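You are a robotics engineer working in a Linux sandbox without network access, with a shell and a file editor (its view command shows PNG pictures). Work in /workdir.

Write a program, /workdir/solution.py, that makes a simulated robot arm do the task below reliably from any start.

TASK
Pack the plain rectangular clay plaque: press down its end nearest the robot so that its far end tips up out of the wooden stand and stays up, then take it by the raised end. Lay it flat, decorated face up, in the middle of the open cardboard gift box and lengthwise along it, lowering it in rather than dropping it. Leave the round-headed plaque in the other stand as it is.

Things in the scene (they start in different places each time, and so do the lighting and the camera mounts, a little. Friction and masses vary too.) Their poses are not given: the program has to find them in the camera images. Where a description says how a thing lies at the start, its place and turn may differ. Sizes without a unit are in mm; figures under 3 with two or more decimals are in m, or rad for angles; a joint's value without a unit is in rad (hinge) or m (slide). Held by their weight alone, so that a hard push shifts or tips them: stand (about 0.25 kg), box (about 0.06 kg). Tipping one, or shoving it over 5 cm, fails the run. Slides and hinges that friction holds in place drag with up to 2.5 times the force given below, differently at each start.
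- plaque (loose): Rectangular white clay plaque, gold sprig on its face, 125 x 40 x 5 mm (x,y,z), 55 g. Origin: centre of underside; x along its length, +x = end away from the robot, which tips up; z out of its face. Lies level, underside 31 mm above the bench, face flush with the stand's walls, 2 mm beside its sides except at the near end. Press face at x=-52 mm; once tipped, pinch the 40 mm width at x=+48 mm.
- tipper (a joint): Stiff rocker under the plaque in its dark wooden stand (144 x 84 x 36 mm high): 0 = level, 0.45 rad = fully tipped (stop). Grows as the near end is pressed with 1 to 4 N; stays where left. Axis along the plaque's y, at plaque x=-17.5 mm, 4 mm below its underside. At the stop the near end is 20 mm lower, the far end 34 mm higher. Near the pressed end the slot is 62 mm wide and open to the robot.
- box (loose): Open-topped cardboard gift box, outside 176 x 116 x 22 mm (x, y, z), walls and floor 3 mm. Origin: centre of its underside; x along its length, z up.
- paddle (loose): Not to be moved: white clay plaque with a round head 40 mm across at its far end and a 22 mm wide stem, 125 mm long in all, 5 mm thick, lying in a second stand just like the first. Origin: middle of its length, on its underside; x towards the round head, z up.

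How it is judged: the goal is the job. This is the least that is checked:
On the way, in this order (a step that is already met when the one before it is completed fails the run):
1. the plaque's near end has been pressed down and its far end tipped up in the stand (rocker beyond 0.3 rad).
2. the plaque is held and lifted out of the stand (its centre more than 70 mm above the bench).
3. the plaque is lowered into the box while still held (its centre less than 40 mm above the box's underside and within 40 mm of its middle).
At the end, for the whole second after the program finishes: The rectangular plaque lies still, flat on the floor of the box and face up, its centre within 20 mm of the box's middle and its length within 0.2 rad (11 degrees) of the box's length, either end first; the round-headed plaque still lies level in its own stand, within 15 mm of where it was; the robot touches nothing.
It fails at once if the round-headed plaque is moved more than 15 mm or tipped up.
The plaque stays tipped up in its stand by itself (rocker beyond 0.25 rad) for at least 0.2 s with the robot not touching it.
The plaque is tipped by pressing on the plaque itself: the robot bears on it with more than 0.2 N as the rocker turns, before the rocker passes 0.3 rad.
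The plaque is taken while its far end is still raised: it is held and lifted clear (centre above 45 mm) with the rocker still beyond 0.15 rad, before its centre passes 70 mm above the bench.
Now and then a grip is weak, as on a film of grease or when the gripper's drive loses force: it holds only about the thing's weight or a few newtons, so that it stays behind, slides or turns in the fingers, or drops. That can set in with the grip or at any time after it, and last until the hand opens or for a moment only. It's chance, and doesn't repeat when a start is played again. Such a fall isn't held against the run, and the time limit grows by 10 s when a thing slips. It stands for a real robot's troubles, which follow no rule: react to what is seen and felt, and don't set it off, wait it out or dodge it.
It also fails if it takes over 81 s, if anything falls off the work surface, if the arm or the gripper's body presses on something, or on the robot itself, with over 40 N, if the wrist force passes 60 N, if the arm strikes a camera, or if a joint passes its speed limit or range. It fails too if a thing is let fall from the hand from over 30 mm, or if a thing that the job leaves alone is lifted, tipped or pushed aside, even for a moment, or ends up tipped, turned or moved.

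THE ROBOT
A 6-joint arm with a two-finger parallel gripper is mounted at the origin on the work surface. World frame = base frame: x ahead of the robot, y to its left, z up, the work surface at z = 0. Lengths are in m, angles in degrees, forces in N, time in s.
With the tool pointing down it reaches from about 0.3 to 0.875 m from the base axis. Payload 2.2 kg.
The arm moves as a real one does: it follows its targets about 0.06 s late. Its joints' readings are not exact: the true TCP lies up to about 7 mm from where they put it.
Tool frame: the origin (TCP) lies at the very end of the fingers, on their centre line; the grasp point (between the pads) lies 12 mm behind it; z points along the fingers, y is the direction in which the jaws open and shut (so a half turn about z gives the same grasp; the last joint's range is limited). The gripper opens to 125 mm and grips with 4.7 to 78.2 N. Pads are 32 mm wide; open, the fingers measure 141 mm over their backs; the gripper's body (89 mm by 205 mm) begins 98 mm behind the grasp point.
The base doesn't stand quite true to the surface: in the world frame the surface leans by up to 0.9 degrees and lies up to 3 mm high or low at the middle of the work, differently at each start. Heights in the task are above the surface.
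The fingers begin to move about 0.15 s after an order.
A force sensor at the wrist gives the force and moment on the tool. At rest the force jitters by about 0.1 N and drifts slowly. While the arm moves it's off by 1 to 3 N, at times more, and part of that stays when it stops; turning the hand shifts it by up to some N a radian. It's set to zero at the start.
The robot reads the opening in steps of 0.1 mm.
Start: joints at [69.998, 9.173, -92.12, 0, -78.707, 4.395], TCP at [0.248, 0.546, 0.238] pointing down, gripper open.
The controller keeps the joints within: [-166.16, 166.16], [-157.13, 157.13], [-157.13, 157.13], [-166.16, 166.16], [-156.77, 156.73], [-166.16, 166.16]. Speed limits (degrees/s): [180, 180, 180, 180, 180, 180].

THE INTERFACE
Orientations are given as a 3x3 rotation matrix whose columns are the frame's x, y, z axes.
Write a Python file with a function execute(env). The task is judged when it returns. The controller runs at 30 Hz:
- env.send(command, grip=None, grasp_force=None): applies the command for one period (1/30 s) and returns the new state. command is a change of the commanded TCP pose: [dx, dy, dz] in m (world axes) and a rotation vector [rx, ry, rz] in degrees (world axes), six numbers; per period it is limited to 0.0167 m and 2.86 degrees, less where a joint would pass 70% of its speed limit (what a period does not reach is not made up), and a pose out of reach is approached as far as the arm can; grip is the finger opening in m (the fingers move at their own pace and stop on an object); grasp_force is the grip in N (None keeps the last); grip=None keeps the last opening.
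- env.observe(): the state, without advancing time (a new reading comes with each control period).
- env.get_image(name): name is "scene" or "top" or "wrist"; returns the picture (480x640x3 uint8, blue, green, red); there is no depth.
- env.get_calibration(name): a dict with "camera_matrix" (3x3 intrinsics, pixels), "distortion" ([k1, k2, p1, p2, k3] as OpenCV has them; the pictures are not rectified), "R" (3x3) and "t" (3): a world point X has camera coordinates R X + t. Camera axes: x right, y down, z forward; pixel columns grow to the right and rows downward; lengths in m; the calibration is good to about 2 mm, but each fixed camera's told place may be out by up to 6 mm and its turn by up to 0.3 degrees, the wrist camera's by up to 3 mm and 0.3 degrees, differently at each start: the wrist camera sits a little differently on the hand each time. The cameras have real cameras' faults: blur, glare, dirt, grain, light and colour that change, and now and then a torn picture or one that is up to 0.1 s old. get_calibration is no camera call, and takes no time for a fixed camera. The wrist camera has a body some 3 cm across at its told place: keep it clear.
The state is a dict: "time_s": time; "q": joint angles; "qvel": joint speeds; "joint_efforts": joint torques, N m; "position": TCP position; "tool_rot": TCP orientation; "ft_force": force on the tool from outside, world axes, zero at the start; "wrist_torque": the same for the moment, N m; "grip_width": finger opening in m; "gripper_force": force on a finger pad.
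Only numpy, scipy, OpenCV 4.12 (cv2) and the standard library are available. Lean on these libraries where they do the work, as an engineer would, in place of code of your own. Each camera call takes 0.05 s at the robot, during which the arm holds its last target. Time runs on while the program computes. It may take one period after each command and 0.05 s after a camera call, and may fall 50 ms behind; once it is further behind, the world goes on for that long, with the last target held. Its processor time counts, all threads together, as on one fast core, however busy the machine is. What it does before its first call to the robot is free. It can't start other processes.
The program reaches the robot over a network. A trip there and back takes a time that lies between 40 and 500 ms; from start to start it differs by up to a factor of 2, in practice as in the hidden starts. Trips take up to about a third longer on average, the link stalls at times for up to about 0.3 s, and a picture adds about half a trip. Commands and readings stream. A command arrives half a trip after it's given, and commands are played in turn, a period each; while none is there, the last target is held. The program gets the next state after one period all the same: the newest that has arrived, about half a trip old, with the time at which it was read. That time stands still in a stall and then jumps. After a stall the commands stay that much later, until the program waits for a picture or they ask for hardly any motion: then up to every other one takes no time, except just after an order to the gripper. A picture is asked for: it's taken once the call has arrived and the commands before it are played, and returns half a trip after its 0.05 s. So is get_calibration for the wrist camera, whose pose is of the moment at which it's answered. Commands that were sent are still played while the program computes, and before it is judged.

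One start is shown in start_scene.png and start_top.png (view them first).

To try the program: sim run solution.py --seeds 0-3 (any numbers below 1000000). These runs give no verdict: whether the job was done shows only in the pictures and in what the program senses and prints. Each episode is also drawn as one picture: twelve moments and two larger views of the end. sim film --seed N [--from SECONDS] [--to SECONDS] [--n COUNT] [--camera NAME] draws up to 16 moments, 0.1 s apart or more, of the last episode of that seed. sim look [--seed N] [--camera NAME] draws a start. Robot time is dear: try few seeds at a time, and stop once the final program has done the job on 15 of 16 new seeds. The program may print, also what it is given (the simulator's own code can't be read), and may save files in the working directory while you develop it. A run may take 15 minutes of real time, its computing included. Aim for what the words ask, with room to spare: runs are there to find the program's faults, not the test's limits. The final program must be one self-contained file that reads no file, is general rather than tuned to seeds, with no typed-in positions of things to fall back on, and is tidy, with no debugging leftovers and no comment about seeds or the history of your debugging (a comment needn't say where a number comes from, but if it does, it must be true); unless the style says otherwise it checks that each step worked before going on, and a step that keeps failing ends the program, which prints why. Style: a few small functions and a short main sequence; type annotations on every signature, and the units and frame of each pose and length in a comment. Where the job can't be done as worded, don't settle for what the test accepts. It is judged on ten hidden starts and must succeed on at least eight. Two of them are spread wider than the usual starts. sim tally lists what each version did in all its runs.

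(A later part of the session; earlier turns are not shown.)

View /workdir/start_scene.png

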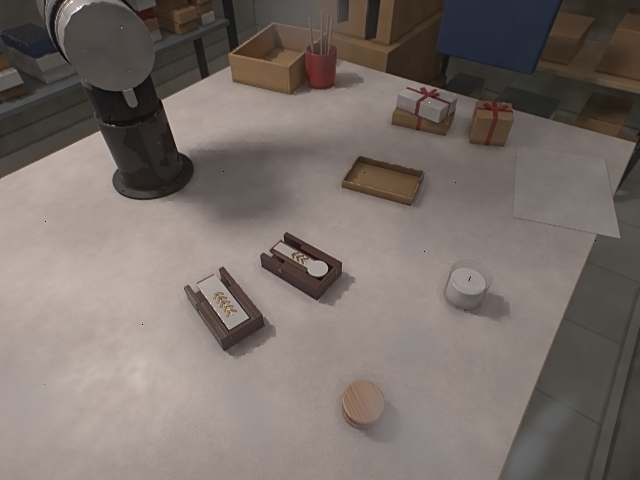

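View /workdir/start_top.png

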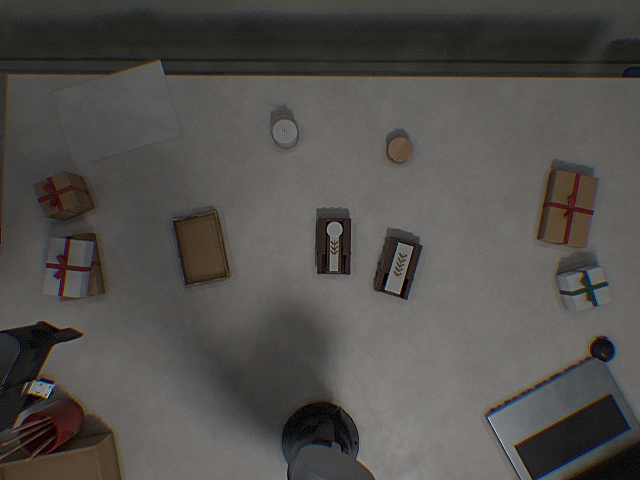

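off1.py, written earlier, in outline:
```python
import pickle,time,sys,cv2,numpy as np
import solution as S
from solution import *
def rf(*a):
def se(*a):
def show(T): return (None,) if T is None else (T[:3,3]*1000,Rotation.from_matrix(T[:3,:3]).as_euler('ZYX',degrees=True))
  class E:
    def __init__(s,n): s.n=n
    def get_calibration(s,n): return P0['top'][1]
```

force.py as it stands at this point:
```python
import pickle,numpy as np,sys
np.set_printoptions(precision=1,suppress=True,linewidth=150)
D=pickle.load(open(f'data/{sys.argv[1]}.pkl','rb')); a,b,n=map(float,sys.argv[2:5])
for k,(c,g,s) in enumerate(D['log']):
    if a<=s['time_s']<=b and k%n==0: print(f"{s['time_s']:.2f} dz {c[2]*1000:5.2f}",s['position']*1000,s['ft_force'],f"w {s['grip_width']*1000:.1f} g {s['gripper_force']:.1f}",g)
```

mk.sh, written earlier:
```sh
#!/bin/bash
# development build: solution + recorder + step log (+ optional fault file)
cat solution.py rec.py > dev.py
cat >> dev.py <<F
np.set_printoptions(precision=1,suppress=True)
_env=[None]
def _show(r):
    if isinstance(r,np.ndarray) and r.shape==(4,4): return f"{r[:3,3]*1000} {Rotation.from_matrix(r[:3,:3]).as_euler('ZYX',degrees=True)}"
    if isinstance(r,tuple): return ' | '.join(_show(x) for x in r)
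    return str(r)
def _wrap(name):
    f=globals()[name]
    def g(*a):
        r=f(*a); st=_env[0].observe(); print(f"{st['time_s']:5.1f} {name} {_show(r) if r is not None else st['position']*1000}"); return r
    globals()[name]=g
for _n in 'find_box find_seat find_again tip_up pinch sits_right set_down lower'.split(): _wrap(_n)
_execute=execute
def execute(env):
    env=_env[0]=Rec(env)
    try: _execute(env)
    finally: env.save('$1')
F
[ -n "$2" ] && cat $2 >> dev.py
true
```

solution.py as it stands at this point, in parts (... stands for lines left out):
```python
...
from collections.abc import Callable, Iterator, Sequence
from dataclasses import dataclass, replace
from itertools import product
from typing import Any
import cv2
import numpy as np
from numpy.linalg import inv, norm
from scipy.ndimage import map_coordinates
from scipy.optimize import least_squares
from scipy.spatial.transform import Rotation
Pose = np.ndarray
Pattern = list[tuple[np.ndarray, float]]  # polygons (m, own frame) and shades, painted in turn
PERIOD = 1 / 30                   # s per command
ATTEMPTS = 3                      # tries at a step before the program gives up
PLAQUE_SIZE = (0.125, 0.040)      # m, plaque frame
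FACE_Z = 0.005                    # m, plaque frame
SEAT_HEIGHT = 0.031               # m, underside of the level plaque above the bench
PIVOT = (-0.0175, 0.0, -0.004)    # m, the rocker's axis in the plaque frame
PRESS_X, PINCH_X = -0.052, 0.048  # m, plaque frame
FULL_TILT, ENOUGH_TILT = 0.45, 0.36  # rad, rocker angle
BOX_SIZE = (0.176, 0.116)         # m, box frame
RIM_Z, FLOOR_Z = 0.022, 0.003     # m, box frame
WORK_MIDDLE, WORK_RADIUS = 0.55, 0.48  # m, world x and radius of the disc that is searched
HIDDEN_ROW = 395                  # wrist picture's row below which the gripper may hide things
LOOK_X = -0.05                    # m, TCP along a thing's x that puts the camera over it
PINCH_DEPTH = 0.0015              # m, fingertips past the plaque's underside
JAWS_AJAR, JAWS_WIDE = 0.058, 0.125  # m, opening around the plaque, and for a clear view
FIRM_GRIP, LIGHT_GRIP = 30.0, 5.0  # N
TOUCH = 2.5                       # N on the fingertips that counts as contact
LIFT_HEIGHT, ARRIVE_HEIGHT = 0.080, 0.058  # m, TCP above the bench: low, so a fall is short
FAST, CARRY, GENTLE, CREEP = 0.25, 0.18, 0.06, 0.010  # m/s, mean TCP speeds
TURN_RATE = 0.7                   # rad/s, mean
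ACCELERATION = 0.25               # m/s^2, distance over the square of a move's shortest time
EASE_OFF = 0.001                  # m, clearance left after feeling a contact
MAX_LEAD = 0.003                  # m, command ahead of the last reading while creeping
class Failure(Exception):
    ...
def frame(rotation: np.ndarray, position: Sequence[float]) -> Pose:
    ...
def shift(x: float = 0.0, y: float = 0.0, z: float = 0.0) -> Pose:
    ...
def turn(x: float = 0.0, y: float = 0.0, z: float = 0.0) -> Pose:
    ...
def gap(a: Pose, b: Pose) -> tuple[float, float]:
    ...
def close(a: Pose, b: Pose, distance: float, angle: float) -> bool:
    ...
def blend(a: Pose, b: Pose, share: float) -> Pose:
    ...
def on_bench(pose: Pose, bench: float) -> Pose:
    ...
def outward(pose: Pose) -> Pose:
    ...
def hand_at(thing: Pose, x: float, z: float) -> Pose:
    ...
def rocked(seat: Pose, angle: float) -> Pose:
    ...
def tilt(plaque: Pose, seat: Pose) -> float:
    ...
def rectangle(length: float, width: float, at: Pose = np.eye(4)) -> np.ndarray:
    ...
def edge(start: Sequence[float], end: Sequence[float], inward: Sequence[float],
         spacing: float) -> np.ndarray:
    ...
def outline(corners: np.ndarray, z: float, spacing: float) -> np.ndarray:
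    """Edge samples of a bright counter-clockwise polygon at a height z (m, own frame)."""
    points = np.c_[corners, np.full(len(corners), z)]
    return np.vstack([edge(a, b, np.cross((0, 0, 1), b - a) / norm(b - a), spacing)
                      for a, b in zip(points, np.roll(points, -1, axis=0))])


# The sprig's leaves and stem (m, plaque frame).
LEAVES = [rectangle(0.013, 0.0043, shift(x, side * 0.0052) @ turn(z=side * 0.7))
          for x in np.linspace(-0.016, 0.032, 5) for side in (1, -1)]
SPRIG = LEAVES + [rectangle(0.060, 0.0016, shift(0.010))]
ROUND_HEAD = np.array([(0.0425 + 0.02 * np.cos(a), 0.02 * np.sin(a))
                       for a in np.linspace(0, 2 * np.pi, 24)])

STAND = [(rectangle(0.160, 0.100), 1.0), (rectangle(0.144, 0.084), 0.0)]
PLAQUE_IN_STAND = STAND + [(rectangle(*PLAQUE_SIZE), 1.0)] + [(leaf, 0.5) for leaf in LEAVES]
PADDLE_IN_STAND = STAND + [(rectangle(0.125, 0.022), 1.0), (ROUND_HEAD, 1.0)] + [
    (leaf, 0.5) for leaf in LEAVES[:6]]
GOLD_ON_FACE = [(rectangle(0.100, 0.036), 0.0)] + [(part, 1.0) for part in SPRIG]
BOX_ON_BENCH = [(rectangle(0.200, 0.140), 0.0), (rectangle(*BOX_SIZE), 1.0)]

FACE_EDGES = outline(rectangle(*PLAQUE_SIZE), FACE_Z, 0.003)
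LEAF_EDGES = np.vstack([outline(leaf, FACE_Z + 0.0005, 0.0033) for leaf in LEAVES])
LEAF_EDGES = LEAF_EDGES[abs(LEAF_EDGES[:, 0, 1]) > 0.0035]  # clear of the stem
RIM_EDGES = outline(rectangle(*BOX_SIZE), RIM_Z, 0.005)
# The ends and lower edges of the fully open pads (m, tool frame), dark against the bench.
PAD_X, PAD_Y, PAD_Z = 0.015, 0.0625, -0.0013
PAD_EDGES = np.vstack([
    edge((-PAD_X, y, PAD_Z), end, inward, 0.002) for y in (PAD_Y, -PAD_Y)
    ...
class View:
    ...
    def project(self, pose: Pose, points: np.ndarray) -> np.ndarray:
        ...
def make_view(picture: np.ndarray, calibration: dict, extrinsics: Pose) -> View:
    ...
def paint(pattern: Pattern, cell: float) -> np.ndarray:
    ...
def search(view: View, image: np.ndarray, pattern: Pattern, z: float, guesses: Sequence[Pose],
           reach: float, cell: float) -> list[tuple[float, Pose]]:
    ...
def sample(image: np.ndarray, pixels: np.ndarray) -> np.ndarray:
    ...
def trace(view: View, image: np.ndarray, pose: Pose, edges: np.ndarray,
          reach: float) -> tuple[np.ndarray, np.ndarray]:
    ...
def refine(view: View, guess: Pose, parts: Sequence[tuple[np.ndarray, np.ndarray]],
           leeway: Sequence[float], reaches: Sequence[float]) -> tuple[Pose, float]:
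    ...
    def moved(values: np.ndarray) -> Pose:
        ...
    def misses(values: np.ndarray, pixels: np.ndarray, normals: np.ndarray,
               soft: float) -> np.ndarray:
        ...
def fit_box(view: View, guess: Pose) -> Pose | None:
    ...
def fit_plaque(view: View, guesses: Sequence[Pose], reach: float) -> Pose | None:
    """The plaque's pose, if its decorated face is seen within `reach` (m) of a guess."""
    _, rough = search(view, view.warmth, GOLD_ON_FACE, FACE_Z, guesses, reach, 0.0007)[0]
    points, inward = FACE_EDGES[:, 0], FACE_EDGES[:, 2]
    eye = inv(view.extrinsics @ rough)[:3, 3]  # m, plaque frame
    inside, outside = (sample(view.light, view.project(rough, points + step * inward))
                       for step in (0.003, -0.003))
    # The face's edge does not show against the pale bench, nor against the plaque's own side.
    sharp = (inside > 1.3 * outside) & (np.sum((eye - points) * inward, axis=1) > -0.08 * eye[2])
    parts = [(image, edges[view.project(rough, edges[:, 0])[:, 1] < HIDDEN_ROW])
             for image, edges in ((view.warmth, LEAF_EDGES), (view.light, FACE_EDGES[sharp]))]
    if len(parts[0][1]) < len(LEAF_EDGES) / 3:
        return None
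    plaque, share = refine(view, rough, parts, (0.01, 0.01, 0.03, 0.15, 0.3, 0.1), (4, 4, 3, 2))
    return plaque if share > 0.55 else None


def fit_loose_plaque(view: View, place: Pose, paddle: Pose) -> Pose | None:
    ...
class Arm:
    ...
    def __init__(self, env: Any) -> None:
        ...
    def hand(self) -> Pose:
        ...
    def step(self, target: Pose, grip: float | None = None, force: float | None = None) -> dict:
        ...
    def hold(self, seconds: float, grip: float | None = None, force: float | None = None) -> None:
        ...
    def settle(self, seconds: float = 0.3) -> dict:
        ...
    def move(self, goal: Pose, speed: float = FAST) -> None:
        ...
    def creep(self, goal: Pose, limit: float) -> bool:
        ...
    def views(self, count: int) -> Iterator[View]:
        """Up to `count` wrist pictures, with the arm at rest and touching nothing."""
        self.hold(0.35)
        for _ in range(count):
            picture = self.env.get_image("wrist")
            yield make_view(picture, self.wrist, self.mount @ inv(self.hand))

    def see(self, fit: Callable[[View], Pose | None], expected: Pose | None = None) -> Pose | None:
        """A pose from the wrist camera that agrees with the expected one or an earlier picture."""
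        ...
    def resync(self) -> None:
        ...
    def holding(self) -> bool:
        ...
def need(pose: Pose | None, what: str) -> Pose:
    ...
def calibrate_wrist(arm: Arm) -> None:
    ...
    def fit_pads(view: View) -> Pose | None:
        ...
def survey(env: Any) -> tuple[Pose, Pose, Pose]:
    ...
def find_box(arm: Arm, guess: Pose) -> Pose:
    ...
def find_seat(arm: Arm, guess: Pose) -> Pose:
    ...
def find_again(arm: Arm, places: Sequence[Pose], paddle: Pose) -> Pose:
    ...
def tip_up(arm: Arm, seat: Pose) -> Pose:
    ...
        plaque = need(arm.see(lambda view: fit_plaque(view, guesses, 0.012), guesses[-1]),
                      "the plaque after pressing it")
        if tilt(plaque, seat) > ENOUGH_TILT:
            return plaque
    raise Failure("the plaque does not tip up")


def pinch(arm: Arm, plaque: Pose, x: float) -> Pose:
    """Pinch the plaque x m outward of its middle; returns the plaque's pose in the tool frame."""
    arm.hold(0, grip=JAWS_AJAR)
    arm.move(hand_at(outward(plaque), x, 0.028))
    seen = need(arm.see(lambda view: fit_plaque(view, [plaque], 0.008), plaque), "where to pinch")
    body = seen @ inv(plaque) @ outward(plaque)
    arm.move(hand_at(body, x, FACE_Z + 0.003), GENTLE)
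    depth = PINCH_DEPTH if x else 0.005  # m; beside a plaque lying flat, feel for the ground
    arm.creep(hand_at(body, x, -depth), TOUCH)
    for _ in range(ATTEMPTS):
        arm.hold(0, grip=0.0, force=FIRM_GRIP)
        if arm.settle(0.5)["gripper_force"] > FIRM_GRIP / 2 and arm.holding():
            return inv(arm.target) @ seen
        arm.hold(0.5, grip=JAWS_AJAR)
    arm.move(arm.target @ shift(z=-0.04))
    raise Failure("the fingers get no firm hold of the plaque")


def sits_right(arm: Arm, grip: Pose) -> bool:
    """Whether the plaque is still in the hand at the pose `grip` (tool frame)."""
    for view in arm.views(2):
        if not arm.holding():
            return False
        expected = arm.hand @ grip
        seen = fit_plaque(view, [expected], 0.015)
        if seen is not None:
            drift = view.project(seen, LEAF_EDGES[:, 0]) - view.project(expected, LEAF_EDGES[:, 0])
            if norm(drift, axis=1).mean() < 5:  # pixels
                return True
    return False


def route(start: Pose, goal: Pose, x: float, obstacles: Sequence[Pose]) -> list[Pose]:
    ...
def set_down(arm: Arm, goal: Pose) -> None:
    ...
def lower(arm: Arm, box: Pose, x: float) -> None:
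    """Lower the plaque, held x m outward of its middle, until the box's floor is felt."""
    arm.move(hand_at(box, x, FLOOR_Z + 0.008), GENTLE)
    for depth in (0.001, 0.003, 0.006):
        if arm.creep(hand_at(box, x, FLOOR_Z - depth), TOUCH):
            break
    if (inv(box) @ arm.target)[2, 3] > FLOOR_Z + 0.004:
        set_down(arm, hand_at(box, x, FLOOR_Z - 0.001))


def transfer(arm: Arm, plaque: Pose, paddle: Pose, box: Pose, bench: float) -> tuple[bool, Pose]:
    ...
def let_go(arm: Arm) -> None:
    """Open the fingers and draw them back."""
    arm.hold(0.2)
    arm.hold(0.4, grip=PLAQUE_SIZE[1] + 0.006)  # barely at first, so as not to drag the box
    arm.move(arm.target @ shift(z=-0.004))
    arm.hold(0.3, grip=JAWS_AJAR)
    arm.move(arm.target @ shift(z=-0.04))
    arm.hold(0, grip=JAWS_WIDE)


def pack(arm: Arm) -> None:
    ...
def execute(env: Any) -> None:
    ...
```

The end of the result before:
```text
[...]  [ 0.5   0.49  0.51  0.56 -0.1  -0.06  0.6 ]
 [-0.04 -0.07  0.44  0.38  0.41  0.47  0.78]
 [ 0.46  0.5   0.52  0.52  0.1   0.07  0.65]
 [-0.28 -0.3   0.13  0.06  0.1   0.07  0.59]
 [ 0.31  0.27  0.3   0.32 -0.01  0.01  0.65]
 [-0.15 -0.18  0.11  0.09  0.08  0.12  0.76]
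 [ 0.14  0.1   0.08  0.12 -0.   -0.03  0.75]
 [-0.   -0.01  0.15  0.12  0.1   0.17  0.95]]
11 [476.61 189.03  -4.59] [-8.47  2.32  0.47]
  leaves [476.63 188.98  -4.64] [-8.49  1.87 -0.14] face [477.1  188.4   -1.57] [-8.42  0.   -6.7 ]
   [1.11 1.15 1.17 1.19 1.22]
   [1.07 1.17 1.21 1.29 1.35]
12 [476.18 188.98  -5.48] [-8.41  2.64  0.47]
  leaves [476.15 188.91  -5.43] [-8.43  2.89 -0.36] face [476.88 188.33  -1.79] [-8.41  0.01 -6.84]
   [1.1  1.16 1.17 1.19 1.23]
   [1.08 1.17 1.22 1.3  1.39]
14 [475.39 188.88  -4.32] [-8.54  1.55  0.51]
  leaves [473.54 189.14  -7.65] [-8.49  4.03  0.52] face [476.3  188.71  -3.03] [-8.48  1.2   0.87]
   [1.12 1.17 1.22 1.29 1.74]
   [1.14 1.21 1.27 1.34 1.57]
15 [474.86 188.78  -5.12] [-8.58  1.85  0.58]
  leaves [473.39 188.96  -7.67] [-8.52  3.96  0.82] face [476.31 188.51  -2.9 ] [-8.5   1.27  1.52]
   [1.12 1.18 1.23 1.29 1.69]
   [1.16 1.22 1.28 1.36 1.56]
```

```bash
cd /workdir; cat > off5.py <<'E'
from off1 import *
L=(0.01, 0.01, 0.03, 0.15, 0.3, 0.1)
obs=[]
for f in ('a_160c','a_5ad8','a_c6e9','b_a33c','b_2148','b_d10d','b_e8d8'):
    D=pickle.load(open(f'data/{f}.pkl','rb')); I=D['imgs']
    v=make_view(I[1][1],W,M); T,sh=refine(v,np.eye(4),[(v.light,PAD_EDGES)],(0.004,0.004,0.004,0,0,0),(14,8,4,2)); Mm=M@T
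    class E:
        def get_calibration(s,n): return [c for k,c,_ in D['cals'] if k=='top'][0]
        def get_image(s,n): return I[0][1]
    seat0,pad,box0=survey(E())
    V=lambda k: make_view(I[k][1],W,Mm@inv(hand(I[k][2])))
    v=V(5); seat=fit_plaque(v,[seat0@turn(z=y) for y in np.linspace(-.15,.15,7)],.03)
    a,_=refine(v,seat,[(v.light,FACE_EDGES)],L,(3,2)); obs.append((v,a,*trace(v,v.warmth,a,LEAF_EDGES,3)))
    v=V(7); p=fit_plaque(v,[rocked(seat,.45)],.01); a,_=refine(v,p,[(v.light,FACE_EDGES[FACE_EDGES[:,0,0]<.062])],L,(3,2)); obs.append((v,a,*trace(v,v.warmth,a,LEAF_EDGES,3)))
    v=V(len(I)-1); p=fit_loose_plaque(v,box0,pad); a,_=refine(v,p,[(v.light,FACE_EDGES)],L,(3,2)); 
    if f not in('b_d10d','b_e8d8'): obs.append((v,a,*trace(v,v.warmth,a,LEAF_EDGES,3)))
def model(p):
    x0,x1,yc,l,w,ang,z=p
    lv=[rectangle(l/1e3,w/1e3,shift(x/1e3,s*yc/1e3)@turn(z=s*ang)) for x in np.linspace(x0,x1,5) for s in (1,-1)]
    return np.vstack([outline(q,FACE_Z+z/1e3,0.0033) for q in lv])
p0=[-16,32,5.2,13,4.3,.7,.5]; keep=abs(model(p0)[:,0,1])>.0035
f=lambda p: np.concatenate([((q-v.project(a,model(p)[keep][:,0]))*n).sum(1) for v,a,q,n in obs]+[[(p[3]-12.5)*.5]])
o=least_squares(f,p0,loss='soft_l1',f_scale=.3); print(np.round(o.x,3).tolist(),np.std(f(p0)),np.std(o.fun))
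E2=model(o.x)[keep]
for v,a,q,n in obs: print(*show(inv(a)@refine(v,a,[(v.warmth,E2)],L,(3,2))[0]),'   old',*show(inv(a)@refine(v,a,[(v.warmth,LEAF_EDGES)],L,(3,2))[0]))
E
python3 off5.py
```

```text
[-15.89, 31.759, 5.013, 12.493, 4.201, 0.702, 0.889] 0.4408104171600577 0.3433912155268018
[ 0.04  0.13 -0.49] [-0.13  0.36  0.5 ]    old [-0.82  0.18 -4.42] [-0.18  3.36  2.46]
[ 3.67 -0.05  5.76] [-0.12 -3.15 -2.92]    old [-1.03 -0.11 -1.21] [-0.13 -0.68 -3.12]
[ 0.03 -0.09  0.11] [-0.1   0.55 -0.31]    old [-0.52 -0.09 -3.66] [-0.08  3.04 -0.91]
[-0.01 -0.24 -0.42] [-0.08 -0.1  -2.13]    old [-0.65 -0.18 -3.97] [ 0.02  2.83 -1.77]
[ 2.17 -0.07  3.49] [ 0.06 -1.94 -2.36]    old [-2.15 -0.15 -3.03] [-0.01  0.36 -2.58]
[ 0.1  -0.22  0.87] [-0.06 -0.67 -2.24]    old [-0.48 -0.1  -3.03] [ 0.06  2.3  -1.43]
[ 0.02 -0.22  0.39] [ 0.06 -0.52 -1.11]    old [-0.45 -0.21 -2.86] [ 0.12  2.   -1.8 ]
[ 1.55 -0.01  1.78] [ 0.01 -0.94  1.08]    old [-2.93  0.1  -4.86] [0.07 1.55 0.84]
[-0.06  0.05  0.52] [ 0.05 -0.66  0.41]    old [-0.42  0.07 -3.23] [0.01 1.8  1.54]
[ 0.04  0.1  -0.3 ] [ 0.08 -0.51  1.2 ]    old [-0.64  0.07 -4.25] [0.04 2.45 0.75]
[ 3.34 -0.07  5.18] [-0.02 -2.65 -3.14]    old [-0.97 -0.11 -1.53] [-0.09 -0.2  -3.52]
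[-0.01  0.02  0.91] [ 0.11 -1.41  0.78]    old [-0.56 -0.06 -3.4 ] [ 0.06  1.67 -0.37]
[-0.1   0.01 -0.71] [-0.06  1.49  0.29]    old [-0.55  0.01 -3.95] [-0.14  3.52 -0.18]
[1.4  0.03 1.54] [-0.12 -1.56  1.34]    old [-2.77  0.2  -4.99] [-0.06  0.94  1.61]
[-0.3   0.05  0.48] [-0.17  2.08 -0.02]    old [-0.62  0.07 -3.14] [-0.33  3.8  -1.05]
[ 0.47 -0.18  0.65] [-0.21 -2.45 -3.35]    old [-0.15 -0.03 -2.84] [-0.05  0.79 -1.52]
[ 0.27 -0.03  1.09] [ 0.11 -1.19 -0.37]    old [-3.84 -0.08 -5.19] [ 0.07  1.12 -0.31]
[-0.09 -0.24 -0.71] [ 0.13  1.   -1.27]    old [-0.64 -0.27 -3.9 ] [ 0.19  3.52 -2.34]
[ 0.26 -0.05  0.24] [ 0.03 -0.18  0.15]    old [-3.94 -0.02 -6.12] [0.08 2.29 0.28]
```

```bash
cd /workdir; python3 - <<'E'
s=open('solution.py').read()
s=s.replace("rectangle(0.013, 0.0043, shift(x, side * 0.0052) @ turn(z=side * 0.7))","rectangle(0.0125, 0.0042, shift(x, side * 0.005) @ turn(z=side * 0.7))")
s=s.replace("np.linspace(-0.016, 0.032, 5)","np.linspace(-0.0159, 0.0318, 5)").replace("FACE_Z + 0.0005, 0.0033","FACE_Z + 0.0007, 0.0033")
s=s.replace("FACE_EDGES = outline(rectangle(*PLAQUE_SIZE), FACE_Z, 0.003)","FACE_EDGES = outline(rectangle(*PLAQUE_SIZE), FACE_Z, 0.0015)")
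s=s.replace("inside > 1.3 * outside","inside > 1.1 * outside").replace("does not show against the pale bench, nor against","may not show against the pale bench, nor against")
a=s.index("def pinch("); b=s.index("def sits_right")
s=s[:a]+'''def pinch(arm: Arm, plaque: Pose, x: float) -> Pose:
    """Pinch the plaque x m outward of its middle; returns the plaque's pose in the tool frame."""
    hover = hand_at(outward(plaque), x, 0.028)
    arm.hold(0, grip=JAWS_AJAR)
    arm.move(shift(z=max(0.0, (arm.target - hover)[2, 3])) @ hover)
    arm.move(hover)
    seen = need(arm.see(lambda view: fit_plaque(view, [plaque], 0.008), plaque), "where to pinch")
    body, depth = seen @ inv(plaque) @ outward(plaque), PINCH_DEPTH
    if np.arccos(body[2, 2]) < 0.07:  # lying flat: feel for the ground beside it
        body, depth = on_bench(body, body[2, 3]), 0.005
    arm.move(hand_at(body, x, FACE_Z + 0.003), GENTLE)
    arm.creep(hand_at(body, x, -depth), TOUCH)
    for _ in range(ATTEMPTS):
        arm.hold(0, grip=0.0, force=FIRM_GRIP)
        if arm.settle(0.5)["gripper_force"] > FIRM_GRIP / 2 and arm.holding():
            return inv(arm.target) @ seen
        arm.hold(0.5, grip=JAWS_AJAR)
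    let_go(arm)
    raise Failure("the fingers get no firm hold of the plaque")


'''+s[b:]
s=s.replace("> FLOOR_Z + 0.004:","> FLOOR_Z + 0.006:")
s=s.replace("arm.move(arm.target @ shift(z=-0.04))","arm.move(arm.target @ shift(z=-0.045))")
s=s.replace('''        self.hold(0.35)
        for _ in range(count):
            picture = self.env.get_image("wrist")
''','''        self.hold(0.35)
        for _ in range(count):
            picture = self.env.get_image("wrist")
            if gap(self.target, self.hand)[0] > 0.004:  # some of the way was out of reach
                self.resync()
                picture = self.env.get_image("wrist")
''')
open('solution.py','w').write(s)
E
python3 off3.py | grep -v '^   loose'; python3 off4.py | tail -16 | grep '^1'
```

```text
a_160c
   seat [582.93 260.91  29.03] [-17.85   0.02  -0.19] 1.0
   tip [-0.81 -0.02 -0.36] [-0.11  0.15  0.33] 0.96 0.93
   tip [ 0.44 -1.41 -1.12] [-0.12 -0.27  0.28] 1.0 0.87
   tip/loose [ 0.24 -0.31  1.04] [-0.12  1.36 -5.2 ] 0.93 0.91
   hand px 0.4 [0.32 0.22 0.27] [-0.16 -0.1   0.17] 1.0 0.92
   hand px 0.4 [0.32 0.21 0.25] [-0.13 -0.15  0.18] 1.0 0.92
   hand px 0.6 [ 0.01  0.32 -0.36] [-0.15 -0.16  0.52] 1.0 0.91
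   hand px 0.6 [ 0.    0.31 -0.38] [-0.13 -0.21  0.37] 1.0 0.91
   negative True 0.2 0.42
a_5ad8
   seat [ 416.   -202.05   22.54] [-5.89 -0.81  0.64] 1.0
   tip [-1.41 -0.16  0.  ] [-0.19  0.23 -0.19] 1.0 0.93
   tip [-0.57 -1.19 -0.35] [-0.1   0.04 -1.45] 1.0 0.9
   tip/loose [-1.42 -0.16 -0.01] [-0.19  0.24 -0.19] 1.0 0.89
   hand px 0.4 [ 0.   -0.08 -0.49] [ 0.45 -0.88 -0.27] 1.0 0.89
   hand px 0.5 [-0.39 -0.15 -1.11] [ 0.51 -0.95 -0.8 ] 1.0 0.9
   negative True 0.34 0.43
a_c6e9
   seat [663.83 236.86  27.56] [-8.74  0.44  0.21] 1.0
   tip [-1.62  0.09  0.14] [ 0.39  0.74 -0.54] 1.0 0.94
   tip [-1.44 -1.95  0.09] [ 0.58  0.46 -0.46] 1.0 0.92
   tip/loose [-1.61  0.12  0.1 ] [0.39 0.58 0.06] 1.0 0.91
   hand px 1.0 [-0.02  0.05 -1.21] [-0.06 -0.74 -1.31] 1.0 0.87
   hand px 0.9 [-1.23  0.18 -2.77] [-0.08 -0.13 -0.61] 0.95 0.85
   negative True 0.29 0.48
b_a33c
   seat [436.92 -56.    25.78] [-8.22 -0.28  0.59] 1.0
   tip [-0.7  -0.42 -0.05] [-0.02  0.45 -0.19] 0.87 0.92
   tip [-0.49 -1.61 -0.88] [ 0.03  0.01 -0.7 ] 1.0 0.87
   tip/loose [ 0.55 -0.76  1.68] [-0.03  1.32 -6.71] 0.99 0.88
   hand px 0.6 [0.37 0.08 0.37] [0.25 1.1  0.36] 1.0 0.86
   hand px 0.6 [0.33 0.07 0.37] [0.32 1.05 0.24] 1.0 0.86
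   hand px 0.5 [-0.15  0.14 -0.34] [0.15 1.23 0.26] 1.0 0.86
   negative True 0.2 0.43
b_2148
   seat [546.82  97.15  29.52] [-2.02  0.52  0.16] 1.0
   tip [-2.12 -0.4  -1.21] [ 0.13  1.7  -0.94] 1.0 0.93
   tip [-2.1  -1.72 -1.03] [ 0.3   1.76 -0.41] 1.0 0.93
   tip/loose [-2.44 -0.34 -1.84] [0.14 0.56 0.23] 1.0 0.89
   hand px 0.2 [0.12 0.02 0.28] [0.3  0.15 0.34] 1.0 0.91
   hand px 0.4 [0.97 0.17 1.29] [ 0.36 -0.47  0.67] 1.0 0.91
   hand px 0.5 [0.51 0.19 0.42] [ 0.24 -0.15  1.16] 1.0 0.91
   negative True 0.26 0.48
b_d10d
   seat [594.29 -69.1   27.72] [-21.28  -0.07   0.33] 1.0
   tip [-1.9  -0.39 -0.32] [-0.15  0.41  0.21] 1.0 0.94
   tip [-0.86 -2.12 -0.11] [-0.01  0.61 -0.21] 1.0 0.92
   tip/loose [-1.89 -0.36 -0.2 ] [-0.15  0.84  0.72] 1.0 0.89
   hand px 0.7 [0.32 0.07 0.12] [ 0.39  0.5  -0.3 ] 1.0 0.89
   hand px 0.5 [-1.21  0.01 -2.  ] [ 0.19  1.49 -0.13] 1.0 0.9
   hand px 0.5 [-1.15 -0.03 -1.83] [ 0.19  1.73 -0.15] 1.0 0.91
   negative True 0.33 0.55
b_e8d8
   seat [495.07 312.7   26.79] [32.37  0.11  0.54] 1.0
   tip [-1.22  0.14 -0.29] [ 0.23  0.71 -0.31] 1.0 0.94
   tip [-0.22 -0.46 -0.4 ] [ 0.28  0.36 -0.6 ] 1.0 0.91
   tip/loose [-0.09 -0.2   1.46] [ 0.24  1.27 -6.55] 0.96 0.91
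   hand px 1.1 [-1.17 -0.28 -0.24] [-0.06  2.25 -1.46] 1.0 0.91
   hand px 1.1 [-0.47 -0.35  0.45] [-0.17  1.28 -1.47] 1.0 0.91
   hand px 0.7 [-0.31 -0.25  0.16] [-0.32  0.75 -0.91] 1.0 0.92
   hand px 0.6 [-0.71 -0.24 -0.33] [-0.12  1.43 -0.58] 1.0 0.92
   negative True 0.4 0.43
11 [476.96 188.35  -1.02] [-8.44 -0.81 -7.35]
12 [476.32 188.76  -3.79] [-8.41  0.62 -1.72]
14 [476.07 188.76  -2.98] [-8.48  0.88  1.03]
15 [475.97 188.57  -2.88] [-8.48  0.83  1.53]
```

```bash
cd /workdir; python3 - <<'E'
s=open('solution.py').read()
s=s.replace("(0.01, 0.01, 0.03, 0.15, 0.3, 0.1), (4, 4, 3, 2))","(0.01, 0.01, 0.03, 0.04, 0.3, 0.1), (4, 4, 3, 2))")
s=s.replace('''            if gap(self.target, self.hand)[0] > 0.004:  # some of the way was out of reach
                self.resync()
                picture = self.env.get_image("wrist")
            yield make_view(picture, self.wrist, self.mount @ inv(self.hand))
''','''            view = make_view(picture, self.wrist, self.mount @ inv(self.hand))
            if gap(self.target, self.hand)[0] > 0.004:  # a command was not carried out in full
                self.resync()
            yield view
''')
open('solution.py','w').write(s)
E
python3 off3.py | grep 'tip/'; ./mk.sh c; sim run dev.py --seeds 9-14 | grep -v 'sits_right True'
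```

```text
   tip/loose [ 0.09 -0.03  0.58] [-0.12  2.21 -0.36] 0.76 0.91
   tip/loose [-1.43 -0.17 -0.02] [-0.29  0.24  0.02] 1.0 0.89
   tip/loose [-1.61  0.11  0.09] [0.36 0.58 0.01] 1.0 0.91
   tip/loose [ 0.31 -0.41  0.94] [-0.15  2.42 -0.26] 0.71 0.88
   tip/loose [-2.44 -0.34 -1.84] [0.11 0.56 0.27] 1.0 0.89
   tip/loose [-1.9  -0.39 -0.22] [-0.19  0.86  0.4 ] 1.0 0.89
   tip/loose [-0.43  0.1   0.72] [ 0.18  2.51 -0.6 ] 0.9 0.91
seed 9: ran (34.32 s, 0.4 s of it while the program computed)
  peaks (forces smoothed over 0.04 s; joint_speed as a share of its limit): {'wrist_N': 9.81, 'joint_speed': 0.48}
  printed:
      5.2 find_box [624.2 252.   -6.4] [-11.7   0.1  -0. ]
      8.1 find_seat [591.2 -86.7  26.5] [-10.5  -0.1  -0.5]
     14.2 tip_up [586.3 -85.2  32.8] [-10.3 -25.3  -0.6]
     19.0 pinch [-48.    0.   -1.5] [   0.    0. -180.]
     28.8 lower [670.  241.6  -3.5]
     32.0 find_again [623.6 252.3  -4.3] [-11.7  -0.1  -0.7]
     32.9 find_box [623.9 252.2  -6.8] [-11.7   0.1  -0. ]
    The plaque lies in the box.
    saved c_557f
seed 10: ran (33.89 s, 0.36 s of it while the program computed)
  peaks (forces smoothed over 0.04 s; joint_speed as a share of its limit): {'wrist_N': 8.7, 'joint_speed': 0.5}
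  printed:
      4.8 find_box [501.4 194.4  -0.7] [-3.7  0.1  0. ]
      7.6 find_seat [458.4 -57.9  29. ] [-37.9   0.7   0. ]
     14.3 tip_up [455.9 -55.8  35.9] [-37.5 -24.3  -0.2]
     19.5 pinch [-48.    0.   -1.5] [  0.   0. 180.]
     27.9 lower [549.2 191.2   1.8]
     31.5 find_again [500.1 195.5   1.8] [-3.5  0.5  0.2]
     32.5 find_box [501.5 194.5  -1.1] [-3.7  0.1  0. ]
    The plaque lies in the box.
    saved c_8721
seed 11: ran (35.18 s, 0.44 s of it while the program computed)
  peaks (forces smoothed over 0.04 s; joint_speed as a share of its limit): {'wrist_N': 10.22, 'joint_speed': 0.51}
  printed:
      6.6 find_box [ 419.2 -113.3   -5.9] [ 1.1 -0.  -0. ]
      9.4 find_seat [469.8 152.1  23.4] [-15.4  -0.6   0.3]
     15.9 tip_up [465.9 153.7  30.3] [-14.7 -25.9  -0.4]
     21.1 pinch [-48.   -0.   -1.5] [ -0.   0. 180.]
     29.5 lower [ 465.9 -112.3   -1.2]
     32.7 find_again [ 418.6 -112.    -3.6] [ 0.7 -0.3 -0. ]
     33.7 find_box [ 419.5 -113.1   -6. ] [ 1.1 -0.  -0. ]
    The plaque lies in the box.
    saved c_7698
seed 12: ran (32.34 s, 0.42 s of it while the program computed)
  peaks (forces smoothed over 0.04 s; joint_speed as a share of its limit): {'wrist_N': 15.4, 'joint_speed': 0.42}
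  printed:
      4.7 find_box [382.3 364.5  -7.1] [ 1.9 -0.1 -0. ]
      7.9 find_seat [485.6 -65.6  28.8] [-8.2 -0.7  0.2]
     13.7 tip_up [481.  -65.   34.9] [ -8.1 -26.2  -0. ]
     18.4 pinch [-48.   -0.   -1.5] [   0.    0. -180.]
     26.8 lower [429.5 365.4  -0.9]
     30.0 find_again [381.7 365.3  -3.6] [ 1.9 -0.9 -0.3]
     30.9 find_box [382.3 364.6  -7.3] [ 2.  -0.1 -0. ]
    The plaque lies in the box.
    saved c_05a8
seed 13: ran (36.11 s, 0.34 s of it while the program computed)
  peaks (forces smoothed over 0.04 s; joint_speed as a share of its limit): {'wrist_N': 9.68, 'joint_speed': 0.47}
  printed:
      6.1 find_box [510.6 152.5  -3.4] [ 9.8 -0.   0. ]
      8.9 find_seat [571.  -79.4  26.7] [-7.2  0.3 -0. ]
     15.9 tip_up [566.6 -78.9  33.7] [ -7.3 -25.3   0. ]
     21.3 pinch [-48.    0.   -1.5] [   0.    0. -180.]
     30.2 lower [557.6 160.5   1.4]
     33.5 find_again [509.7 153.1  -0. ] [ 9.8  0.3 -0. ]
     34.7 find_box [510.5 152.6  -3.6] [9.7 0.  0. ]
    The plaque lies in the box.
    saved c_eb16
seed 14: ran (34.93 s, 0.39 s of it while the program computed)
  peaks (forces smoothed over 0.04 s; joint_speed as a share of its limit): {'wrist_N': 12.74, 'joint_speed': 0.41}
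  printed:
      4.9 find_box [469.5 307.2  -6.5] [-11.7  -0.   -0. ]
      8.7 find_seat [ 637.5 -263.8   29.3] [25.4 -0.5  0.3]
     14.6 tip_up [ 632.4 -266.1   36.1] [ 25.  -26.3   0.2]
     19.3 pinch [-48.    0.   -1.5] [   0.    0. -180.]
     29.5 lower [515.9 296.9  -1.1]
     32.6 find_again [468.3 308.1  -3.1] [-11.8  -0.6   0. ]
     33.5 find_box [469.4 307.3  -6.4] [-11.7  -0.1  -0. ]
    The plaque lies in the box.
    saved c_3add
seed 9 drawn, picture: /workdir/pics/film_16_9.png
seed 10 drawn, picture: /workdir/pics/film_16_10.png
seed 11 drawn, picture: /workdir/pics/film_16_11.png
seed 12 drawn, picture: /workdir/pics/film_16_12.png
seed 13 drawn, picture: /workdir/pics/film_16_13.png
seed 14 drawn, picture: /workdir/pics/film_16_14.png
6 run
```

```bash
cd /workdir; source inj.sh; inject 9 "0,32,0.043,6"; inject 12 "1,15,0.03995,12"; inject 13 "3,2,0.043,6"
```

```text
seed 9: ran (48.33 s, 0.68 s of it while the program computed)
  peaks (forces smoothed over 0.04 s; joint_speed as a share of its limit): {'wrist_N': 21.87, 'joint_speed': 0.48}
  printed:
      5.2 find_box [624.2 252.   -6.4] [-11.6   0.1  -0. ]
      8.1 find_seat [591.2 -86.7  26.5] [-10.6  -0.1  -0.5]
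     14.2 tip_up [586.3 -85.2  32.8] [-10.4 -25.4  -0.6]
     19.0 pinch [-48.    0.   -1.5] [ -0.   0. 180.]
    FAULT 20.0083 [633.9 -96.4  74.2]
     20.8 sits_right False
    The plaque slipped; taking it afresh.
     24.7 set_down [629.9 -95.3  51.9]
     28.3 find_again [461.4 -62.3  -1. ] [-10.6  -0.7  -0.5]
     33.8 pinch [-0.2 -0.1  0. ] [  0.    0.7 179.6]
     35.9 sits_right True
     38.0 sits_right True
     39.3 sits_right True
     42.9 lower [623.7 251.5  -2.2]
     46.0 find_again [623.8 252.4  -4.3] [-11.6  -0.1  -0.6]
     46.9 find_box [624.  252.1  -6.9] [-11.7   0.1  -0. ]
    The plaque lies in the box.
    saved f_557f
seed 9 drawn, picture: /workdir/pics/film_17_9.png
1 run
seed 12: ran (34.88 s, 0.39 s of it while the program computed)
  peaks (forces smoothed over 0.04 s; joint_speed as a share of its limit): {'wrist_N': 15.4, 'joint_speed': 0.42}
  printed:
      4.7 find_box [382.4 364.5  -7.1] [ 1.9 -0.1 -0. ]
      7.9 find_seat [485.6 -65.7  28.8] [-8.2 -0.7  0.2]
     13.7 tip_up [481.  -64.9  34.9] [ -8.1 -26.2  -0. ]
     21.0 pinch [-48.   -0.   -1.5] [   0.    0. -180.]
     22.5 sits_right True
    FAULT 23.0 [520.8 -60.9  76.4]
     25.1 sits_right True
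     26.4 sits_right True
     29.4 lower [429.4 365.3  -1. ]
     32.6 find_again [381.3 364.9  -3.9] [ 1.9 -0.9 -0.4]
     33.4 find_box [382.4 364.6  -7.4] [ 2.  -0.1 -0. ]
    The plaque lies in the box.
    saved f_05a8
seed 12 drawn, picture: /workdir/pics/film_18_12.png
1 run
seed 13: ran (54.98 s, 0.56 s of it while the program computed)
  peaks (forces smoothed over 0.04 s; joint_speed as a share of its limit): {'wrist_N': 21.41, 'joint_speed': 0.47}
  printed:
      6.1 find_box [510.6 152.5  -3.4] [ 9.8 -0.   0. ]
      8.9 find_seat [571.  -79.4  26.7] [-7.2  0.3 -0. ]
     15.9 tip_up [566.6 -78.6  33.6] [ -7.2 -25.3   0.1]
     21.3 pinch [-48.   -0.   -1.5] [   0.    0. -180.]
     23.1 sits_right True
     24.7 sits_right True
     26.2 sits_right True
    FAULT 26.275 [558.  160.2  54.6]
     31.1 set_down [559.2 161.    7.1]
     31.1 lower [559.2 161.    7.1]
     34.4 find_again [511.  155.8  -0. ] [10.7  0.1  0.2]
     35.5 find_box [510.3 152.5  -3.7] [9.8 0.  0. ]
     42.8 pinch [-0.4 -0.   1.5] [   0.    -1.  -179.7]
     44.8 sits_right True
     46.0 sits_right True
     49.2 lower [510.7 152.5   3.6]
     52.4 find_again [509.5 152.7  -0.1] [9.8 0.2 0.1]
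     53.5 find_box [510.5 152.6  -3.6] [9.8 0.  0.1]
    The plaque lies in the box.
    saved f_eb16
seed 13 drawn, picture: /workdir/pics/film_19_13.png
1 run
```

```bash
cd /workdir; sim film --seed 9 --from 19.8 --to 25.5 --n 16; python3 force.py f_557f 19.8 25.2 4; echo; python3 force.py f_05a8 17.3 24 4
```

```text
picture: /workdir/pics/part_0_9.png
19.85 dz  0.08 [632.4 -95.3  73.1] [-0.  -0.  -0.2] w 39.6 g 30.0 None
19.98 dz  0.00 [633.8 -96.2  74.4] [ 0.3 -0.7 -0.2] w 39.6 g 30.0 None
20.08 dz  0.00 [634.  -96.7  73.5] [ 1.1 -1.  -1.4] w 39.6 g 30.0 None
20.86 dz  0.00 [630.5 -95.8  76.2] [-0.4 -0.6 -0.4] w 43.0 g 0.0 None
20.98 dz  0.00 [630.5 -95.5  76. ] [-0.3 -0.8 -0.5] w 43.0 g 0.0 None
21.14 dz  0.00 [630.3 -95.3  75.7] [-0.4 -0.7 -0.6] w 43.0 g 0.0 None
21.52 dz -0.33 [630.3 -95.3  75.5] [-0.4 -0.7 -0.5] w 0.5 g 0.0 None
21.64 dz -0.33 [630.3 -95.3  75.5] [-0.4 -0.6 -0.5] w 0.5 g 0.0 None
21.79 dz -0.33 [628.9 -94.8  72.8] [-0.7 -0.4 -0.7] w 0.5 g 0.0 None
21.93 dz -0.33 [629.7 -95.1  72.9] [ 0.5 -0.6 -0.3] w 0.5 g 0.0 None
22.07 dz -0.33 [629.9 -95.1  72. ] [-0.4 -0.7 -0.3] w 0.5 g 0.0 None
22.19 dz -0.33 [630.1 -95.2  70.9] [-0.2 -0.6 -0.3] w 0.5 g 0.0 None
22.32 dz -0.33 [630.2 -95.3  69.6] [-0.9 -0.5 -0.3] w 0.5 g 0.0 None
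22.43 dz -0.33 [630.2 -95.3  68.6] [-0.5 -0.6 -0.3] w 0.5 g 0.0 None
22.58 dz -0.33 [630.3 -95.3  67.1] [-0.2 -0.8 -0.3] w 0.5 g 0.0 None
22.73 dz -0.33 [629.6 -95.1  65.6] [-1.8 -0.7 -0.8] w 0.5 g 0.0 None
22.83 dz -0.06 [630.9 -95.6  65.1] [-0.4 -1.2  0.1] w 0.5 g 0.0 None
22.99 dz -0.33 [630.1 -95.4  63.1] [-0.4 -0.4 -0.6] w 0.5 g 0.0 None
23.12 dz -0.33 [628.9 -94.9  61.7] [-2.  -0.4 -0.9] w 0.5 g 0.0 None
23.26 dz -0.06 [631.6 -95.5  61.8] [ 0.  -0.7  0.2] w 0.5 g 0.0 None
23.40 dz -0.33 [629.9 -95.3  59.4] [-0.7 -0.6 -0.6] w 0.5 g 0.0 None
23.52 dz -0.33 [628.9 -95.   58.3] [-1.2 -0.4 -0.9] w 0.5 g 0.0 None
23.63 dz -0.06 [632.4 -95.7  59.4] [ 0.4 -0.9  0.3] w 0.5 g 0.0 None
23.80 dz -0.33 [629.8 -95.3  56.1] [-0.7 -0.5 -0.8] w 0.5 g 0.0 None
23.92 dz -0.33 [628.7 -95.   54.9] [-1.4 -0.3 -1.1] w 0.5 g 0.0 None
24.04 dz -0.06 [632.5 -95.6  56.4] [ 0.4 -0.4  0.4] w 0.5 g 0.0 None
24.18 dz  0.00 [629.7 -95.4  53. ] [-0.8 -0.6 -0.8] w 0.5 g 0.0 None
24.32 dz  0.00 [628.5 -95.1  51.5] [-1.4 -0.4 -1.1] w 0.5 g 0.0 None
24.43 dz  0.00 [631.2 -95.2  53. ] [ 0.1 -0.3  0.1] w 0.5 g 0.0 None
24.82 dz  0.00 [630.7 -95.3  52.5] [-0.2 -0.5 -0.1] w 0.5 g 0.0 None
24.93 dz  0.00 [630.2 -95.3  52.1] [-0.8 -0.7 -0.8] w 0.5 g 0.0 None
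25.06 dz  0.00 [630.2 -95.3  52.2] [-0.8 -0.7 -0.7] w 0.5 g 0.0 None

17.41 dz  0.00 [524.6 -72.6  55. ] [-0.5  0.3  0.2] w 58.0 g 0.0 None
17.72 dz  0.00 [524.6 -72.6  55. ] [-0.2  0.   0.2] w 58.0 g 0.0 None
17.85 dz  0.00 [524.7 -72.6  55.1] [-0.1  0.2  0.3] w 58.0 g 0.0 None
17.98 dz  0.00 [524.6 -72.6  55. ] [-0.2  0.3  0.4] w 46.8 g 0.0 None
18.13 dz  0.00 [524.7 -72.6  55.1] [-0.   0.3  0.2] w 39.6 g 30.0 None
18.43 dz  0.00 [524.7 -72.6  55.2] [-0.3  0.2  0.2] w 40.0 g 2.0 None
18.59 dz  0.00 [524.7 -72.6  55.2] [-0.3  0.3  0.2] w 40.0 g 2.0 None
18.73 dz  0.00 [524.8 -72.6  55.3] [-0.   0.3  0.4] w 49.3 g 0.0 None
18.86 dz  0.00 [524.7 -72.6  55.3] [-0.1  0.2  0.2] w 57.5 g 0.0 None
18.99 dz  0.00 [524.8 -72.6  55.3] [-0.   0.3  0.2] w 57.9 g 0.0 None
19.12 dz  0.00 [524.8 -72.6  55.3] [-0.   0.2  0.4] w 58.0 g 0.0 None
19.26 dz  0.00 [524.8 -72.6  55.3] [-0.   0.1  0.4] w 54.8 g 0.0 None
19.39 dz  0.00 [524.8 -72.6  55.3] [0.  0.1 0.5] w 39.6 g 30.0 None
19.72 dz  0.00 [524.8 -72.6  55.3] [-0.   0.3  0.4] w 39.9 g 3.9 None
19.87 dz  0.00 [524.8 -72.6  55.3] [-0.   0.3  0.4] w 39.9 g 3.9 None
20.00 dz  0.00 [524.8 -72.6  55.3] [-0.   0.3  0.3] w 43.1 g 0.0 None
20.13 dz  0.00 [524.8 -72.6  55.3] [-0.   0.3  0.3] w 56.9 g 0.0 None
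20.26 dz  0.00 [524.8 -72.6  55.3] [0.  0.2 0.3] w 57.9 g 0.0 None
20.40 dz  0.00 [524.8 -72.6  55.3] [-0.   0.2  0.4] w 58.0 g 0.0 None
20.50 dz  0.00 [524.8 -72.6  55.3] [0.1 0.3 0.3] w 58.0 g 0.0 None
20.66 dz  0.00 [524.8 -72.6  55.3] [-0.1  0.2  0.5] w 39.7 g 31.9 None
21.01 dz  0.59 [524.8 -72.6  55.3] [-0.   0.3  0.3] w 39.6 g 30.0 None
21.14 dz  2.41 [524.8 -72.6  55.3] [-0.2  0.2  0.2] w 39.6 g 30.0 None
21.27 dz  0.19 [523.7 -72.9  57.8] [-0.5 -0.1 -1.8] w 39.6 g 30.0 None
21.37 dz  0.62 [525.3 -72.8  66.2] [-1.2  0.3  0.6] w 39.6 g 30.0 None
21.53 dz  0.82 [522.5 -72.1  67.1] [-2.2  0.8 -2.2] w 39.6 g 30.0 None
21.68 dz  0.70 [522.4 -71.9  69.2] [-0.9 -0.3 -0.1] w 39.6 g 30.0 None
21.80 dz  0.31 [525.5 -72.4  73.8] [-0.3 -0.3  0.7] w 39.6 g 30.0 None
21.94 dz  0.00 [527.6 -73.1  76.2] [1.2 0.1 1. ] w 39.6 g 30.0 None
22.07 dz  0.00 [528.2 -73.4  76.1] [ 1.4 -0.  -0.3] w 39.6 g 30.0 None
22.21 dz  0.00 [525.3 -72.6  76.3] [-1.   0.9 -0.6] w 39.6 g 30.0 None
22.63 dz -0.08 [525.  -72.7  78.2] [-0.1  0.3 -0.4] w 39.6 g 30.0 None
22.76 dz -0.20 [524.9 -72.8  78.2] [-0.   0.2 -0.5] w 39.6 g 30.0 None
22.90 dz -0.31 [523.1 -69.   77. ] [ 0.1 -0.1 -0.5] w 39.6 g 30.0 None
23.02 dz -0.41 [520.2 -58.   76.3] [ 0.1 -0.4 -0.1] w 39.6 g 30.0 None
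23.16 dz -0.48 [517.  -39.7  75.7] [-1.3  2.3 -0.3] w 39.6 g 30.0 None
23.29 dz -0.53 [512.7 -17.5  74.4] [0.2 1.  0.5] w 39.6 g 30.0 None
23.43 dz -0.56 [505.7  14.4  72.6] [-0.4  1.2 -0.1] w 39.6 g 30.0 None
23.54 dz -0.55 [499.8  41.9  71. ] [ 0.5  0.5 -0.7] w 39.9 g 3.6 None
23.68 dz -0.52 [491.5  80.2  68.8] [ 0.2 -0.8 -0.7] w 40.0 g 1.9 None
23.83 dz -0.47 [482.8 121.6  66.9] [-0.   0.2 -0. ] w 39.6 g 30.0 None
23.97 dz -0.38 [473.1 156.1  63.5] [-1.1  0.4 -0.5] w 39.6 g 30.0 None
```

View /workdir/pics/part_0_9.png

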